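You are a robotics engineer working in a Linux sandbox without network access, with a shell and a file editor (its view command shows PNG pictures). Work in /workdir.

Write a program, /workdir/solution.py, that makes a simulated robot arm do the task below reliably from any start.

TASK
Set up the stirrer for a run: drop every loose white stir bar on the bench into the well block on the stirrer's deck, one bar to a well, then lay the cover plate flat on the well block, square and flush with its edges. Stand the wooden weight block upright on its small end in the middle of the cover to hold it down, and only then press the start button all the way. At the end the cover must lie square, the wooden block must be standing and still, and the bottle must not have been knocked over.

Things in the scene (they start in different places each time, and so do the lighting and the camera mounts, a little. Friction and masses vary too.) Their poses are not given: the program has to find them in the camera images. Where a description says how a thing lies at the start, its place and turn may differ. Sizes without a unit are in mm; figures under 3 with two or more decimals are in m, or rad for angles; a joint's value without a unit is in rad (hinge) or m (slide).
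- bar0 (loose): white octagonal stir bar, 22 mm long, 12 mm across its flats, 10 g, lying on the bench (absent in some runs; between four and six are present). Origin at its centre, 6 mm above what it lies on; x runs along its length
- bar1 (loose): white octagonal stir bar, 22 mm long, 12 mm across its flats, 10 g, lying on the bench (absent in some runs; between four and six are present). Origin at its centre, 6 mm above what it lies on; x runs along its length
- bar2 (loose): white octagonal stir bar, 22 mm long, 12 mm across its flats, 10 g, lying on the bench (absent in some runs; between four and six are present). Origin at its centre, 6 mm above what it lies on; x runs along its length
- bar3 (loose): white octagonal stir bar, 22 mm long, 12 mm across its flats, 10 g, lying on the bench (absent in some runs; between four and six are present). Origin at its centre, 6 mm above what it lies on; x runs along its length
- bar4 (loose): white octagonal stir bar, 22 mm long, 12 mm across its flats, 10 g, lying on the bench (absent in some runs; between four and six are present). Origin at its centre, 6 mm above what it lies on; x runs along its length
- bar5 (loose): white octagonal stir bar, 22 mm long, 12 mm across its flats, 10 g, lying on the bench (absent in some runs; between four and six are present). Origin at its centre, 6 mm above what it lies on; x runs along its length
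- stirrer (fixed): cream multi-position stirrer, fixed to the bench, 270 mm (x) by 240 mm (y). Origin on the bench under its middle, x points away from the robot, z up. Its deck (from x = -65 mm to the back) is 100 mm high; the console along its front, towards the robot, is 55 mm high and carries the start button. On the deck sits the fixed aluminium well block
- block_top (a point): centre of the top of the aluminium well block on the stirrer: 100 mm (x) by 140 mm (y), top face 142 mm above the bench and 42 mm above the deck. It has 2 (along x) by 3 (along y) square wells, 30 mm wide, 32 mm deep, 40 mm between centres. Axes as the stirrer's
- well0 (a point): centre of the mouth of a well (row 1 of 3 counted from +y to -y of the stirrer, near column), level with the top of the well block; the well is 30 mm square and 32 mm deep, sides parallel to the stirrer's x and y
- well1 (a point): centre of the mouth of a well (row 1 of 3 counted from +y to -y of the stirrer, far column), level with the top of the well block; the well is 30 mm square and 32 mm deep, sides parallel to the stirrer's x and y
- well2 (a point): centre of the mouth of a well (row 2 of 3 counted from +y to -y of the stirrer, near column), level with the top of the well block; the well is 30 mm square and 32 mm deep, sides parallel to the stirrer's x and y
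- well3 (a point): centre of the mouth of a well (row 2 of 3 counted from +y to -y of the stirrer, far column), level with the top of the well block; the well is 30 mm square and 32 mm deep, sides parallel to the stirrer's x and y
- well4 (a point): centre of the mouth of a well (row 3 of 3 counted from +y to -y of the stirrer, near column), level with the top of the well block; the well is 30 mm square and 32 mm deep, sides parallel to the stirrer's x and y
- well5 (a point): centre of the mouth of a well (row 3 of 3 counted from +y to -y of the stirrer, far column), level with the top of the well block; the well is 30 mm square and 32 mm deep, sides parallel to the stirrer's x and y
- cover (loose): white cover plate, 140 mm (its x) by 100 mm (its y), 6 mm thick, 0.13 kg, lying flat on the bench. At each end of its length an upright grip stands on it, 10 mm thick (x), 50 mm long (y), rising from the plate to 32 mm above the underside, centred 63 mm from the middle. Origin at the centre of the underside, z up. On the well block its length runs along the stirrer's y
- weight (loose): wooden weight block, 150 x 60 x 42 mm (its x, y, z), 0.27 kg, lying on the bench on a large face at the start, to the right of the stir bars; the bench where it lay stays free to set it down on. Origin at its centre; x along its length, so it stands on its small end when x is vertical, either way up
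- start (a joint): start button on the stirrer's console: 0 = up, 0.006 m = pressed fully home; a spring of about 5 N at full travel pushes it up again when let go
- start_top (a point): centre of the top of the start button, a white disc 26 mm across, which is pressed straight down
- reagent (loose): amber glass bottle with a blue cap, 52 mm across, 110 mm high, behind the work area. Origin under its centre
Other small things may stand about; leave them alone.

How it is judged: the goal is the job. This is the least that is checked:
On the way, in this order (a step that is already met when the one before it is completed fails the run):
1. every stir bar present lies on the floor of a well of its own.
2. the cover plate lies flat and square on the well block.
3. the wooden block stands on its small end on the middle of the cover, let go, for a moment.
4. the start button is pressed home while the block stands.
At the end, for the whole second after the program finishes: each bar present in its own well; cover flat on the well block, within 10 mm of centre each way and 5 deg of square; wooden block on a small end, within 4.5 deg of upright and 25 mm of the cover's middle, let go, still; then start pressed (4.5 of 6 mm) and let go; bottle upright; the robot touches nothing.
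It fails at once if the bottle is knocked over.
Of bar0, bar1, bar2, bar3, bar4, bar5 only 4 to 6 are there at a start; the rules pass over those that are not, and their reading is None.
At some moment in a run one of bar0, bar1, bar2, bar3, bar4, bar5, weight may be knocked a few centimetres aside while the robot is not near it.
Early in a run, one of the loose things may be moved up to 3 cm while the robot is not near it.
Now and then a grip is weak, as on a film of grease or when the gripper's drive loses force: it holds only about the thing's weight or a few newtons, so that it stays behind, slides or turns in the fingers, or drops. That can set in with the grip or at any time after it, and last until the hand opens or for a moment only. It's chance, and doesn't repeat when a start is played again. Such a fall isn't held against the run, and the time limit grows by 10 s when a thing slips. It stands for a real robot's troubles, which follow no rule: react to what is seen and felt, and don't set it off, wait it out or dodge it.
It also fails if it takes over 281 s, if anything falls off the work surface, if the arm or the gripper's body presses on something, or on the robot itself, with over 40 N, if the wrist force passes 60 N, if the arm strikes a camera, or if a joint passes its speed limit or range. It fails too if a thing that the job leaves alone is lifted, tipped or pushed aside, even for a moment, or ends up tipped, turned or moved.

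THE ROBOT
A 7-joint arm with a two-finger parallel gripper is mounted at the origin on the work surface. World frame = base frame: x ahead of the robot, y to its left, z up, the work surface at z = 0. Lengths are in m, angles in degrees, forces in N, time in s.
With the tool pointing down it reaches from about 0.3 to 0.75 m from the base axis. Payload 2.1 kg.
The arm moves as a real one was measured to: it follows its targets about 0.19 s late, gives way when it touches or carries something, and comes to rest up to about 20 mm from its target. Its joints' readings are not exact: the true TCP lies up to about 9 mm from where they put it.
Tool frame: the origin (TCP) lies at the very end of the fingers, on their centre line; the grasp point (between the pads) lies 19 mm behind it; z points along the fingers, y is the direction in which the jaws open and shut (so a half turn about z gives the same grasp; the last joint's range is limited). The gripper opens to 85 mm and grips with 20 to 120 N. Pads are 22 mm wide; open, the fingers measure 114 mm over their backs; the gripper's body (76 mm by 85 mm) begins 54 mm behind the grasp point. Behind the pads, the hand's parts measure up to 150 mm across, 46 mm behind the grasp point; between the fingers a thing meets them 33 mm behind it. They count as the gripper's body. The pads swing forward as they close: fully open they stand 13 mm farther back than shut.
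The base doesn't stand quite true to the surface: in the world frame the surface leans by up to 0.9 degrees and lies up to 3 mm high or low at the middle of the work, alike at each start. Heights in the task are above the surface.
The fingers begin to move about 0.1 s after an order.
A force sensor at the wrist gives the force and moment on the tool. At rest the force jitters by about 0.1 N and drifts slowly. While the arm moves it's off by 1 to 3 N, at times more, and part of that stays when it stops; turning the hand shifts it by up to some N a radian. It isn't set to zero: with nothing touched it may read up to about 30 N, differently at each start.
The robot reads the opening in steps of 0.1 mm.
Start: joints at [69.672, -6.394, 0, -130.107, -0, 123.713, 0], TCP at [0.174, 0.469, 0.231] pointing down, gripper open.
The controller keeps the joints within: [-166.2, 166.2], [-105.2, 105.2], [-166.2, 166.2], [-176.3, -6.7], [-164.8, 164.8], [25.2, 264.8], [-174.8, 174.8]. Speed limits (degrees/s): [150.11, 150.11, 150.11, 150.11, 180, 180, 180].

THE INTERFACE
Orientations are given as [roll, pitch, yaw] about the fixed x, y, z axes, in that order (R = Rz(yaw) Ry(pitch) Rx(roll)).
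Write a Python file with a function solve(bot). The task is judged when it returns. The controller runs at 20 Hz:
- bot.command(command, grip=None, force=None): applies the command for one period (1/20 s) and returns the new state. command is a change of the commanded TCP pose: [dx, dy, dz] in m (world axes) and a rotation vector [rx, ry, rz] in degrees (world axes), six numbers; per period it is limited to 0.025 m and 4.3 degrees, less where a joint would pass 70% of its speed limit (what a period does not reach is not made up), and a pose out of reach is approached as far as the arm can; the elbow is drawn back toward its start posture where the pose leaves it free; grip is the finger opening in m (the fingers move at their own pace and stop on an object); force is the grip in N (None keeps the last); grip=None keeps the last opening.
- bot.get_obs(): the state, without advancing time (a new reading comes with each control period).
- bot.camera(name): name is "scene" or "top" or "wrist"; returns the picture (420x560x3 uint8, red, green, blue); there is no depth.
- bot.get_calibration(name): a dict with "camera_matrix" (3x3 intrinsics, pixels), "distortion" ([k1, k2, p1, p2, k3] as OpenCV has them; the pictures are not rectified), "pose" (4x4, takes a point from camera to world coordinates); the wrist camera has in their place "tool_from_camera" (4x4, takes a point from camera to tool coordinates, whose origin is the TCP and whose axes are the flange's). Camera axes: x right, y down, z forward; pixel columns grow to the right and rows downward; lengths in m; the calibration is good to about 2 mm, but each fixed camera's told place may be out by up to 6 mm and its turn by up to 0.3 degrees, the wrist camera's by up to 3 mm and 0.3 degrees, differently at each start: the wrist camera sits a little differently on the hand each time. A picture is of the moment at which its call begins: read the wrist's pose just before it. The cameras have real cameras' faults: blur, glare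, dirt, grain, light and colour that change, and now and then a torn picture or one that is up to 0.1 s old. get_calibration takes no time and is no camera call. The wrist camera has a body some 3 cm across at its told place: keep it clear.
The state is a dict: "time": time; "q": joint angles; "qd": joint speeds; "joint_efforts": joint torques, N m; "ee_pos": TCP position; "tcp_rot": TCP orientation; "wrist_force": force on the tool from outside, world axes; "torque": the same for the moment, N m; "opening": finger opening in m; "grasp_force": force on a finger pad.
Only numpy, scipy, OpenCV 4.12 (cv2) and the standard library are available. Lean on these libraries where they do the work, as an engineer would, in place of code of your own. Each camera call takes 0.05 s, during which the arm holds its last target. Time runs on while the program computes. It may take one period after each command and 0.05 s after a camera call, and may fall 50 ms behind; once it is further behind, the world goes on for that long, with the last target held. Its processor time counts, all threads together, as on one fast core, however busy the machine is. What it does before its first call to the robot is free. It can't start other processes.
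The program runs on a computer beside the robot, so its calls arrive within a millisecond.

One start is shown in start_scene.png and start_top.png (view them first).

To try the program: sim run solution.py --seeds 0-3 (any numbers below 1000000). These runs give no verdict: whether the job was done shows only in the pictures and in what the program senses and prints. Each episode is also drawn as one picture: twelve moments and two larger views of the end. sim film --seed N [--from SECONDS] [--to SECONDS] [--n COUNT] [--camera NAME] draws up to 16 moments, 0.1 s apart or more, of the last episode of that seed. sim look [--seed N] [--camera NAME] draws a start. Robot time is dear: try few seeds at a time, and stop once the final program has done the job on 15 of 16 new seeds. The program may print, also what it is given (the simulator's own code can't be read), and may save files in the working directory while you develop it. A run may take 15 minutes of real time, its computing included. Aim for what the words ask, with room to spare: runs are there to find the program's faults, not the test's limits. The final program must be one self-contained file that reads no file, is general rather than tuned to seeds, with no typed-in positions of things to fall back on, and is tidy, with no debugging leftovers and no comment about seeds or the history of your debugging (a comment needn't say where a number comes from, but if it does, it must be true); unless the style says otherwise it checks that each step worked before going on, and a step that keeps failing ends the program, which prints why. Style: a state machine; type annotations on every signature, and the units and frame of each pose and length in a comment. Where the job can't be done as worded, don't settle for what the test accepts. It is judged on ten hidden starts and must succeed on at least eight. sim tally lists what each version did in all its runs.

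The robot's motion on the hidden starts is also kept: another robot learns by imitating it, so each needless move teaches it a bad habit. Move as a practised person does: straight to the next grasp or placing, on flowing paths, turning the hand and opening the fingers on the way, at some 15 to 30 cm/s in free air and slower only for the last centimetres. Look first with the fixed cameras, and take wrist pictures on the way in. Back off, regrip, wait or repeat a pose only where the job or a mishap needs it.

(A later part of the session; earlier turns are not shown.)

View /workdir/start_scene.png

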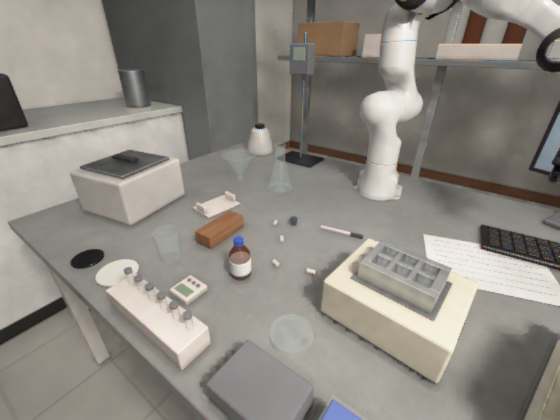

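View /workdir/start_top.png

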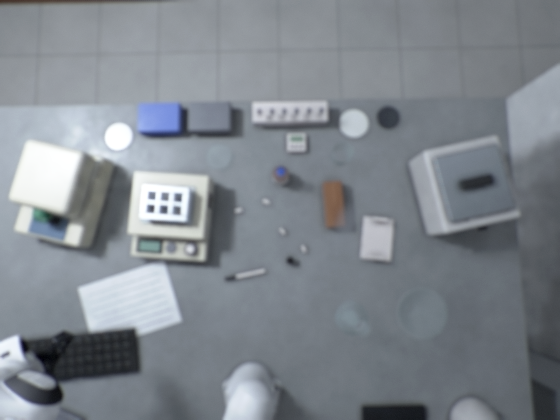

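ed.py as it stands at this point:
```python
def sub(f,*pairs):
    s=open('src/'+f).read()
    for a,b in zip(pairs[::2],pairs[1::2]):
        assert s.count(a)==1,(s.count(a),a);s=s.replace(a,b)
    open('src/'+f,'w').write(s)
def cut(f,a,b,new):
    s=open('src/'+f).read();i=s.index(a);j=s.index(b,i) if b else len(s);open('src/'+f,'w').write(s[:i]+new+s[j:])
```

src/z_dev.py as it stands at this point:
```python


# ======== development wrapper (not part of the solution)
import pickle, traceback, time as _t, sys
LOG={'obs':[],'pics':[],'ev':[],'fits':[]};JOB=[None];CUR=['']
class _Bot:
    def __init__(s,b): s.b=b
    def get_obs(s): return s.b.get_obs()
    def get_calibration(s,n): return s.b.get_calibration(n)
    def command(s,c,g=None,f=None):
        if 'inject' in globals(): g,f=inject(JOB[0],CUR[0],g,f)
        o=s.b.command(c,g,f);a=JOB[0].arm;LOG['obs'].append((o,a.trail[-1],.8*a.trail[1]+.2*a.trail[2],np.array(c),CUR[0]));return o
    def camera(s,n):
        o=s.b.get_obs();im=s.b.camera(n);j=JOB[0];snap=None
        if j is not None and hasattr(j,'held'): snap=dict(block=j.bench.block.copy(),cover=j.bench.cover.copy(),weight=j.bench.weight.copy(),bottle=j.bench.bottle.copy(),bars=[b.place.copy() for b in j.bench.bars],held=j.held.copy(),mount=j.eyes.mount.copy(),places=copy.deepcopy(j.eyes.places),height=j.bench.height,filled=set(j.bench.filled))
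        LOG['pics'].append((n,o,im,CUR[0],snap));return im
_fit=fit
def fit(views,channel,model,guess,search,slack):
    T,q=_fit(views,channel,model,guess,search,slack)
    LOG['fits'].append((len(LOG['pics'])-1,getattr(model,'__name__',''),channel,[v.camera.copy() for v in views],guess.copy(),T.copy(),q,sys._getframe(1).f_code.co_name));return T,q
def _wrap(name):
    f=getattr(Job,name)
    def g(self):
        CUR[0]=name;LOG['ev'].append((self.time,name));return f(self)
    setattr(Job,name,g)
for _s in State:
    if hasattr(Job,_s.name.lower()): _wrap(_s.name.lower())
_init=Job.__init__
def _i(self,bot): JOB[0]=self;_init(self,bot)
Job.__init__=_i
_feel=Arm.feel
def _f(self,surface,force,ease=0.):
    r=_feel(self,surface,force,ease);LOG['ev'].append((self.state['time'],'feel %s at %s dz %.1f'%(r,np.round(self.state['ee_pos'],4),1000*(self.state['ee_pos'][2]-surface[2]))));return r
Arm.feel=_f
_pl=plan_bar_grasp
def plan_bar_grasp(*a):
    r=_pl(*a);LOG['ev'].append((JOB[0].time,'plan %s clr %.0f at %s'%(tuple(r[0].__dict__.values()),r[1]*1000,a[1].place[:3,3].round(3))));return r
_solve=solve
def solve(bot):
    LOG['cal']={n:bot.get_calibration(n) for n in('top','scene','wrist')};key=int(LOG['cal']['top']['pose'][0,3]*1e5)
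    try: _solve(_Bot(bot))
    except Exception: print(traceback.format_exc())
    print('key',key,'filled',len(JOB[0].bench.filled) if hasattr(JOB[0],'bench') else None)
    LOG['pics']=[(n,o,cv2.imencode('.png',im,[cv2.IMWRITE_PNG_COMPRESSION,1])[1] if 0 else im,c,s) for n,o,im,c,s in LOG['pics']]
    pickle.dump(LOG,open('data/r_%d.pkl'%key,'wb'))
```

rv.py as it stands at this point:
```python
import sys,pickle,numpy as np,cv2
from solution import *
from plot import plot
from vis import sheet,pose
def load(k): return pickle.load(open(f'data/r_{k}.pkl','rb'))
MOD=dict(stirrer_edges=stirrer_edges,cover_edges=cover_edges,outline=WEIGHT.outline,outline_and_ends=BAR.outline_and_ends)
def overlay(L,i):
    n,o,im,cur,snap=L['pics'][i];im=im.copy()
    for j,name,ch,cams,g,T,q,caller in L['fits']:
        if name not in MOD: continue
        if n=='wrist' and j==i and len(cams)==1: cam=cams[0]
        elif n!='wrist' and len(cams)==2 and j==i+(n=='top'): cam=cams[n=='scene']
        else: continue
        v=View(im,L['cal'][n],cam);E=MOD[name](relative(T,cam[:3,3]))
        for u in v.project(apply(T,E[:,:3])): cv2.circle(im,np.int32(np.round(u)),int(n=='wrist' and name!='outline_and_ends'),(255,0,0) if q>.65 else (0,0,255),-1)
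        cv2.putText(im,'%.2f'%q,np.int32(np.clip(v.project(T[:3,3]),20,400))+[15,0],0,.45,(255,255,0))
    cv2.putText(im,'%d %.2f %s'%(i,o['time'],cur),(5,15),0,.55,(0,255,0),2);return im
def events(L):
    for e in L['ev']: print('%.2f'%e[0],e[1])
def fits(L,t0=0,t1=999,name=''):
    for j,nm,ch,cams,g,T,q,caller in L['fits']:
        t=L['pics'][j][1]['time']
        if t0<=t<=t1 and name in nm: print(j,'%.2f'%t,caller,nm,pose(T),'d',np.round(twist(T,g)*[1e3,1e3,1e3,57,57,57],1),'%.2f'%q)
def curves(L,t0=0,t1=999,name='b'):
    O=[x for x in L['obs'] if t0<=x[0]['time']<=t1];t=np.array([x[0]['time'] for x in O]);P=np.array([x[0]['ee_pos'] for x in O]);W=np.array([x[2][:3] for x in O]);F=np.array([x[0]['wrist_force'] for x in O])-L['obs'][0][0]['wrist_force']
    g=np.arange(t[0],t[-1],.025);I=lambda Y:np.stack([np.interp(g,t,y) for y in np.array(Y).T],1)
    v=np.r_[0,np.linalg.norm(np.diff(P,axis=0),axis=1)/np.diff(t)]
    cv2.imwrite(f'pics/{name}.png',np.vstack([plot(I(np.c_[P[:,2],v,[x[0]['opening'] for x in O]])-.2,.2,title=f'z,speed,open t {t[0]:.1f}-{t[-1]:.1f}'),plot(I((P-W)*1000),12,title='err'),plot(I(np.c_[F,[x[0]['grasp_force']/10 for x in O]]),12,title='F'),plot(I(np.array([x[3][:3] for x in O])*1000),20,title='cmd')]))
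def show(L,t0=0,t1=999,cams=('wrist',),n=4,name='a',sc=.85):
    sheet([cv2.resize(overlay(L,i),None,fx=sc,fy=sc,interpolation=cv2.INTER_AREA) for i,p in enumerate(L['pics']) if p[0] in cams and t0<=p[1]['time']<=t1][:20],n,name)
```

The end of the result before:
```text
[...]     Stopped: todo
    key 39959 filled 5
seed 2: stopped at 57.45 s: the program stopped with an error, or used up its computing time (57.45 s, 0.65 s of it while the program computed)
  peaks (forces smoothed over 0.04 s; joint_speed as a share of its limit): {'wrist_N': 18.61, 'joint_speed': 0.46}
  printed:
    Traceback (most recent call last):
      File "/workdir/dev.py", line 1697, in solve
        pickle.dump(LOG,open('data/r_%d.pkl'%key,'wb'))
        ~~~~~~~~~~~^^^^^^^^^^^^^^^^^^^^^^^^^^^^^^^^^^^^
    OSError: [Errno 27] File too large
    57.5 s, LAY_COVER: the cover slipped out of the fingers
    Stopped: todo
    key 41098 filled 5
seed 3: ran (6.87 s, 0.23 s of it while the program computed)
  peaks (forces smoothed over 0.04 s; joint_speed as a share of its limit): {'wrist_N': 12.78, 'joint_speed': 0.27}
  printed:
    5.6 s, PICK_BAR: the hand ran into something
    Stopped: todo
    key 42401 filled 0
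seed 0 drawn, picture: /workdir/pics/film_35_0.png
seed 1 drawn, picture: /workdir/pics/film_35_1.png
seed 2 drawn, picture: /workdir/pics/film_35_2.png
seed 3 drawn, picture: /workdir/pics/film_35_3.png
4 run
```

```bash
cd /workdir; wc -l src/*; ls -la data/r_*; python3 - <<'E'
from ed import *
sub('z_dev.py',"cv2.imencode('.png',im,[cv2.IMWRITE_PNG_COMPRESSION,1])[1] if 0 else im","cv2.imencode('.jpg',im,[cv2.IMWRITE_JPEG_QUALITY,96,cv2.IMWRITE_JPEG_SAMPLING_FACTOR,cv2.IMWRITE_JPEG_SAMPLING_FACTOR_444])[1]")
s=open('rv.py').read().replace("def load(k): return pickle.load(open(f'data/r_{k}.pkl','rb'))","""def load(k):
    L=pickle.load(open(f'data/r_{k}.pkl','rb'));L['pics']=[(n,o,im if im.ndim==3 else cv2.imdecode(im,1),c,s) for n,o,im,c,s in L['pics']];return L""");open('rv.py','w').write(s)
E
python3 -c "
from rv import *
L=load(42401);events(L)
for o,r,w,c,s in L['obs'][-14:]: print(round(o['time'],2),(o['ee_pos']*1000).round(1),(r[:3]*1000).round(1),(c[:3]*1000).round(1),(o['wrist_force']-L['obs'][0][0]['wrist_force']).round(1),round(o['opening']*1000,1))
L=load(39959);events(L);fits(L,2);curves(L,30);show(L,36)
for o,r,w,c,s in L['obs'][-110::4]: print(round(o['time'],2),(o['ee_pos']*1000).round(1),(o['wrist_force']-L['obs'][0][0]['wrist_force']).round(1),round(o['opening']*1000,1),round(o['grasp_force']))
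"
```

View /workdir/pics/a.png

View /workdir/pics/b.png

```text
  198 src/a_head.py
  434 src/b_vision.py
  244 src/c_arm.py
  288 src/d_world.py
  488 src/e_job.py
   45 src/z_dev.py
 1697 total
-rw-r--r-- 1 agent agent 58771564 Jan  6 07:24 data/r_39959.pkl
-rw-r--r-- 1 agent agent 67108864 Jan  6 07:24 data/r_41098.pkl
-rw-r--r-- 1 agent agent 17175675 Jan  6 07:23 data/r_41726.pkl
-rw-r--r-- 1 agent agent  9276547 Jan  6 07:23 data/r_42401.pkl
0.30 enter
2.62 pick_bar
2.62 plan (0, 0, 0) clr 23 at [0.547 0.014 0.003]
3.52 plan (0, 0, 0) clr 23 at [0.548 0.011 0.003]
5.58 find_bar
4.88 [544.4  11.1  20. ] [546.   12.   11.9] [-0.   0.2 -3.2] [ 0.   0.4 -1.2] 29.0
4.97 [545.6  10.7  14.2] [546.   12.    8.4] [-0.8  0.3 -3.5] [-0.4  0.  -0.8] 29.0
5.03 [546.   10.6  12.1] [546.   12.    5.2] [-1.8  0.1 -3.3] [ 0.4 -0.3 -0.7] 29.0
5.08 [546.2  10.8  10.4] [546.   12.    3.2] [-2.6  0.2 -1.7] [ 0.8 -0.6 -0.2] 29.0
5.12 [546.3  11.1   8.8] [546.   12.    2.5] [-2.9  0.5  2.2] [ 0.2 -0.3 -0.3] 29.0
5.17 [546.3  11.5   7.1] [546.   12.    2.2] [-2.8  0.5  2. ] [-0.  -0.4 -0.7] 29.0
5.22 [545.9  12.1   5.7] [546.   12.    1.5] [ 3.3 -0.6 -4.3] [-0.  -0.5 -0.6] 29.0
5.28 [545.3  12.6   4.8] [546.   12.    0.4] [ 2.9 -0.3 -3. ] [-0.2  0.1 -0.8] 29.0
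5.33 [545.   12.9   4.3] [546.   12.   -0.7] [ 2.  -0.2 -2.1] [-0.1 -0.1 -0.2] 29.0
5.38 [545.3  13.2   3.7] [546.   12.   -1.8] [ 1.  -0.2 -1.6] [-0.  -0.1 -0.2] 29.0
5.42 [545.7  13.2   2.8] [546.   12.   -2.9] [ 0.4 -0.2 -1.4] [-0.1  0.   0.1] 29.0
5.47 [545.9  13.1   1.5] [546.  12.  -4.] [ 0.2 -0.2 -1.2] [-0.1 -0.  -0.3] 29.0
5.53 [546.   12.9  -0.2] [546.   12.   -5.1] [ 0.1 -0.3 -1.2] [ 0.1 -0.  -0.4] 29.0
5.58 [546.3  12.9  -1.2] [546.   12.   -6.2] [ 0.1 -0.5 -1. ] [-9.5 -1.7 14.9] 29.0
0.30 enter
2.62 pick_bar
2.62 plan (0, -12, 0) clr 12 at [0.559 0.041 0.004]
3.22 plan (0, -12, 0) clr 10 at [0.573 0.025 0.004]
5.77 feel True at [0.569  0.0333 0.0006] dz 1.2
6.12 drop_bar
8.92 pick_bar
8.92 plan (90, -20, 0) clr 12 at [0.633 0.028 0.004]
10.29 plan (90, -20, 0) clr 12 at [0.633 0.028 0.004]
12.34 feel True at [6.335e-01 3.000e-02 5.000e-04] dz 0.6
12.69 drop_bar
16.74 pick_bar
16.74 plan (0, 12, 0) clr 66 at [0.297 0.247 0.004]
18.57 pick_bar
18.57 plan (0, 0, 0) clr 50 at [ 0.369 -0.203  0.004]
20.07 plan (0, 0, 0) clr 44 at [ 0.379 -0.215  0.004]
22.27 feel True at [ 0.3742 -0.2141 -0.0018] dz 1.2
22.62 drop_bar
26.57 pick_bar
26.57 plan (0, 0, 0) clr 44 at [ 0.687 -0.056  0.004]
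27.88 plan (0, 0, 0) clr 45 at [ 0.687 -0.056  0.004]
30.03 feel True at [ 0.6831 -0.055   0.001 ] dz 4.0
30.38 drop_bar
33.63 pick_bar
33.63 plan (0, 0, 8) clr 12 at [ 0.557 -0.227  0.004]
35.80 plan (90, 0, 0) clr 13 at [ 0.557 -0.231  0.004]
39.15 feel True at [ 0.5551 -0.2309 -0.0007] dz 3.3
39.50 drop_bar
43.95 pick_bar
43.95 pick_cover
49.52 lay_cover
50.42 find_cover
8 2.12 align_wrist <lambda> [ 1.5  3.1 -0.7  0.   0.   0. ] d [ 1.5  3.1 -0.7  0.   0.   0. ] 0.96
9 2.57 track_stirrer stirrer_edges [594.4 266.1 139.7  10.   -0.1  -0.3] d [-1.1 -7.6 -2.3 -0.2 -0.2  1.6] 1.00
10 3.12 fit_bar outline_and_ends [573.   25.4   3.7 -30.9   0.    0. ] d [-0.   0.4  0.   0.   0.  -0.9] 1.00
10 3.12 fit_bar outline_and_ends [691.7 -61.4   3.7 -15.5   0.    0. ] d [-1.3  0.6  0.   0.   0.  -5.5] 1.00
10 3.12 fit_bar outline_and_ends [636.5  22.4   3.7 -18.    0.    0. ] d [1.1 0.4 0.  0.  0.  2. ] 1.00
11 4.17 fit_bar outline_and_ends [567.4  32.4   3.7 -30.3   0.    0. ] d [ 1.3 -0.8  0.   0.   0.  -0.3] 0.99
12 4.97 fit_bar outline_and_ends [567.5  34.9   3.7 -29.3   0.    0. ] d [-2.9  1.1  0.   0.   0.  10.7] 0.94
13 5.77 fit_bar outline_and_ends [566.6  36.1   4.9 -29.7   0.    0. ] d [-1.6  3.2  0.   0.   0.   0.2] 1.00
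14 8.07 track_stirrer stirrer_edges [593.7 267.4 139.8   9.8  -0.4  -0.7] d [-0.7  1.3  0.1 -0.7 -0.5 -0.1] 0.95
15 8.47 track_stirrer stirrer_edges [593.9 267.7 140.1  10.   -0.3  -0.8] d [-0.4  1.4  0.4 -0.7 -0.5  0.1] 0.97
18 8.87 find_weight outline [ 531.7 -150.7   18.7   -6.6    0.     0. ] d [-3.4  2.3  0.   0.   0.   0.3] 1.00
18 8.87 refresh cover_edges [ 529.6 -477.1   -2.3    4.3    0.     0. ] d [ 9.4 -4.9  0.   0.   0.  -0.3] 0.94
20 10.19 fit_bar outline_and_ends [635.7  25.1   3.7 -18.2   0.    0. ] d [ 2.3 -0.7  0.   0.   0.  -8.2] 0.91
21 10.64 fit_bar outline_and_ends [630.9  25.8   3.7 -16.7   0.    0. ] d [-1.3  0.1  0.   0.   0.  -6.7] 0.94
23 12.34 fit_bar outline_and_ends [628.   29.    4.2 -15.1   0.    0. ] d [-4.9  1.6  0.   0.   0.   2.6] 0.81
24 14.64 track_stirrer stirrer_edges [590.1 276.  139.5   8.4   0.1  -0.3] d [-3.8  8.4 -0.6 -0.3  0.1 -1.6] 0.90
25 15.04 track_stirrer stirrer_edges [592.  269.7 140.3  10.2  -0.1  -0.8] d [-1.4  1.2  0.3 -0.7 -0.2  0.4] 0.89
26 15.29 track_stirrer stirrer_edges [592.2 269.6 140.3  10.1  -0.2  -0.8] d [-0.4  0.4  0.1 -0.8 -0.4  0. ] 0.95
27 15.54 track_stirrer stirrer_edges [592.2 269.7 140.5  10.3  -0.3  -0.8] d [-0.1  0.1  0.2 -0.7 -0.4  0.2] 0.93
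28 15.79 track_stirrer stirrer_edges [592.2 269.7 140.5  10.2  -0.3  -0.8] d [ 0.   0.   0.1 -0.7 -0.4 -0. ] 0.96
29 16.04 track_stirrer stirrer_edges [592.1 269.6 140.5  10.3  -0.2  -0.7] d [-0.1 -0.1 -0.  -0.7 -0.3  0.1] 0.95
30 16.29 track_stirrer stirrer_edges [592.  269.7 140.8  10.3  -0.   -0.7] d [-0.1  0.   0.3 -0.7 -0.2  0.1] 0.94
33 16.69 find_weight outline [ 531.6 -150.6   18.7   -6.8    0.     0. ] d [-3.3  2.5  0.   0.   0.   0.1] 1.00
33 16.69 refresh cover_edges [ 529.5 -477.5   -2.3    4.6    0.     0. ] d [-0.1 -0.4  0.   0.   0.   0.3] 0.95
38 19.97 fit_bar outline_and_ends [ 378.7 -214.8    3.7   58.6    0.     0. ] d [ 1.2 -2.6  0.   0.   0.  -1.4] 0.96
39 20.62 fit_bar outline_and_ends [ 557.1 -226.9    3.7  -19.1    0.     0. ] d [-1.2 -2.   0.   0.   0.   0.9] 1.00
39 20.62 fit_bar outline_and_ends [ 373.3 -213.1    3.7   58.     0.     0. ] d [ 1.8 -0.2  0.   0.   0.  -2. ] 1.00
40 21.47 fit_bar outline_and_ends [ 379.2 -200.2    3.7   57.2    0.     0. ] d [ 3.2  1.9  0.   0.   0.  17.1] 0.44
41 22.27 fit_bar outline_and_ends [ 372.6 -210.8    4.9   59.7    0.     0. ] d [-2.8  3.   0.   0.   0.   1.4] 0.93
42 25.47 track_stirrer stirrer_edges [594.1 266.2 137.6   9.5   0.2  -0.2] d [ 2.1 -3.5 -3.1 -0.3  0.2 -0.8] 0.87
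43 25.87 track_stirrer stirrer_edges [593.7 266.6 138.7   9.5  -0.3  -0.7] d [ 1.4 -2.6 -1.6 -0.6 -0.5 -0.7] 0.89
44 26.12 track_stirrer stirrer_edges [593.6 266.5 138.3   9.8  -0.3  -0.9] d [ 0.3 -0.7 -0.8 -0.8 -0.5  0.1] 0.93
47 26.52 find_weight outline [ 531.5 -150.8   18.7   -7.     0.     0. ] d [-3.8  2.4  0.   0.   0.  -0. ] 1.00
47 26.52 refresh cover_edges [ 529.3 -477.6   -2.3    4.7    0.     0. ] d [-0.2 -0.1  0.   0.   0.   0.1] 0.94
48 27.78 fit_bar outline_and_ends [687.6 -59.    3.7 -11.6   0.    0. ] d [ 1.   0.4  0.   0.   0.  -1.6] 1.00
49 28.43 fit_bar outline_and_ends [682.1 -56.3   3.7 -17.9   0.    0. ] d [ 0.1 -0.3  0.   0.   0.  -7.9] 1.00
50 29.28 fit_bar outline_and_ends [681.9 -52.8   3.7 -15.9   0.    0. ] d [-1.8 -0.1  0.   0.   0.   4.1] 0.97
51 30.03 fit_bar outline_and_ends [679.8 -51.4   7.7 -15.6   0.    0. ] d [-3.4  2.5  0.   0.   0.   0.2] 1.00
52 32.53 track_stirrer stirrer_edges [593.7 266.1 138.5   9.6   0.6  -0.1] d [ 0.1 -0.5  0.  -0.2  0.5 -0.2] 0.89
53 32.93 track_stirrer stirrer_edges [593.3 267.3 139.1   9.9   0.3  -0.2] d [-0.3  0.8  0.7 -0.3  0.3  0.2] 0.85
54 33.18 track_stirrer stirrer_edges [593.4 267.2 139.    9.9   0.4  -0.2] d [ 0.   0.   0.  -0.3  0.4 -0. ] 0.82
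57 33.58 find_weight outline [ 532.  -150.7   18.7   -7.     0.     0. ] d [-3.5  2.4  0.   0.   0.  -0.1] 1.00
57 33.58 refresh cover_edges [ 529.4 -477.6   -2.3    4.8    0.     0. ] d [ 0.1 -0.   0.   0.   0.   0.1] 0.95
59 35.70 fit_bar outline_and_ends [ 556.8 -234.3    3.7  -21.8    0.     0. ] d [ 0.3  0.4  0.   0.   0.  -1.8] 1.00
59 35.70 note_surroundings outline [ 526.6 -158.2   18.7   -6.7    0.     0. ] d [-5.4 -7.5  0.   0.   0.   0.4] 0.98
60 37.60 fit_bar outline_and_ends [ 554.5 -232.     3.7  -20.1    0.     0. ] d [-2.1 -0.9  0.   0.   0.  -0.1] 1.00
61 38.45 fit_bar outline_and_ends [ 564.4 -230.5    3.7  -11.6    0.     0. ] d [ 3.2 -3.7  0.   0.   0.  -1.6] 0.48
62 39.15 fit_bar outline_and_ends [ 554.2 -229.3    6.9  -18.8    0.     0. ] d [-1.3  2.3  0.   0.   0.   1.5] 0.91
63 42.10 track_stirrer stirrer_edges [592.9 265.8 136.8   9.8   0.2  -0.3] d [-0.5 -1.4 -2.2 -0.3  0.2 -0. ] 0.87
64 42.50 track_stirrer stirrer_edges [592.7 266.5 138.3   9.7  -0.4  -0.7] d [-0.6 -0.5 -0.4 -0.7 -0.5 -0.2] 0.91
65 42.75 track_stirrer stirrer_edges [592.8 266.5 138.2   9.6  -0.3  -0.8] d [-0.2 -0.2 -0.2 -0.7 -0.4 -0.1] 0.91
66 43.00 track_stirrer stirrer_edges [592.9 266.8 137.8   9.6  -0.3  -0.6] d [ 0.1  0.2 -0.4 -0.6 -0.4 -0.1] 0.89
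67 43.25 track_stirrer stirrer_edges [593.3 265.4 137.8   9.5  -0.3  -0.7] d [ 0.4 -1.3 -0.1 -0.7 -0.4 -0.1] 0.88
68 43.50 track_stirrer stirrer_edges [592.8 266.5 138.2   9.6  -0.3  -0.7] d [-0.4  0.9  0.3 -0.6 -0.4  0.1] 0.88
71 43.90 find_weight outline [ 531.8 -150.8   18.7   -6.8    0.     0. ] d [-3.5  2.2  0.   0.   0.   0.2] 1.00
71 43.90 refresh cover_edges [ 529.4 -477.6   -2.3    4.8    0.     0. ] d [-0.1  0.   0.   0.   0.   0. ] 0.95
78 47.17 track_cover cover_edges [ 519.  -483.3    3.9    5.9    0.    -0.2] d [-10.4  -5.8   6.2  -0.2  -0.    1.1] 1.00
79 47.57 track_cover cover_edges [ 516.4 -484.7    0.8    6.     0.    -0.3] d [-2.5 -1.4 -3.1 -0.1 -0.   0.1] 0.99
80 48.12 track_cover cover_edges [ 517.5 -482.6    1.     6.2    0.1   -0.6] d [ 1.1  2.1  0.2 -0.4  0.1  0.2] 0.99
81 48.77 track_cover cover_edges [ 517.9 -482.2    0.2    6.1    0.2   -0.9] d [ 0.4  0.4 -0.8 -0.2  0.1 -0.1] 1.00
44.52 [618.8 227.3 158.3] [-0.4  0.1  0.3] 32.0 0
44.72 [619.6 217.2 168.5] [-0.7  1.1  0.1] 32.0 0
44.97 [609.3 167.8 164.9] [-0.3 -0.9 -1.4] 32.0 0
45.17 [600.6 119.2 165. ] [-0.1  0.9  0.2] 32.0 0
45.42 [584.4  52.9 166.9] [-1.2 -1.6  0.9] 32.0 0
45.62 [572.5   8.8 167.6] [0.1 0.  0.5] 32.0 0
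45.87 [557.6 -56.2 166.8] [-0.6 -1.5 -0.1] 32.0 0
46.07 [ 546.  -101.6  167.4] [ 0.1  0.8 -0. ] 32.0 0
46.32 [ 530.9 -164.1  168.1] [-1.3 -0.4 -0.4] 32.0 0
46.52 [ 520.4 -208.3  168.8] [-1.2  1.3  1.1] 32.0 0
46.77 [ 506.8 -272.4  168.9] [-0.9 -2.   0.1] 32.0 0
46.97 [ 496.4 -316.9  168.5] [-1.8  0.9  0.8] 32.0 0
47.17 [ 485.6 -366.5  169.5] [-0.3  0.5 -0.7] 32.0 0
47.42 [ 470.7 -427.3  169. ] [0.2 0.2 0.7] 32.0 0
47.67 [ 453.9 -477.4  154.3] [-1.4 -1.   1.3] 32.0 0
47.87 [ 451.  -491.5  120.9] [-0.5  0.   1.4] 32.0 0
48.07 [ 454.4 -492.2   73. ] [ 1.  -0.8  0. ] 32.0 0
48.32 [ 448.5 -486.4   40.4] [-0.9  0.7 -1.2] 32.0 0
48.52 [ 455.3 -493.9   43.2] [-0.5  0.2  0.7] 32.0 0
48.72 [ 457.7 -489.8   38.9] [-0.4  0.2  0.4] 32.0 0
48.97 [ 455.  -490.9   21.1] [-0.8  0.4 -0.1] 32.0 0
49.17 [ 454.4 -488.4    9.3] [-0.6  0.3 -0.4] 32.0 0
49.37 [ 453.2 -490.     9.5] [-0.6  0.1 -0. ] 18.7 0
49.57 [ 457.4 -488.     9.9] [-1.2  1.   3.3] 8.7 64
49.77 [ 455.  -490.3   10.2] [-0.7 -0.2 -1.2] 9.6 16
49.97 [ 453.8 -490.7   19.7] [-1.   0.5 -1.9] 9.6 16
50.17 [ 454.7 -489.9   57.7] [ 0.1  0.4 -2.4] 9.6 16
50.37 [ 454.9 -485.7  118.7] [-1.5 -0.5  0.4] 5.6 0
```

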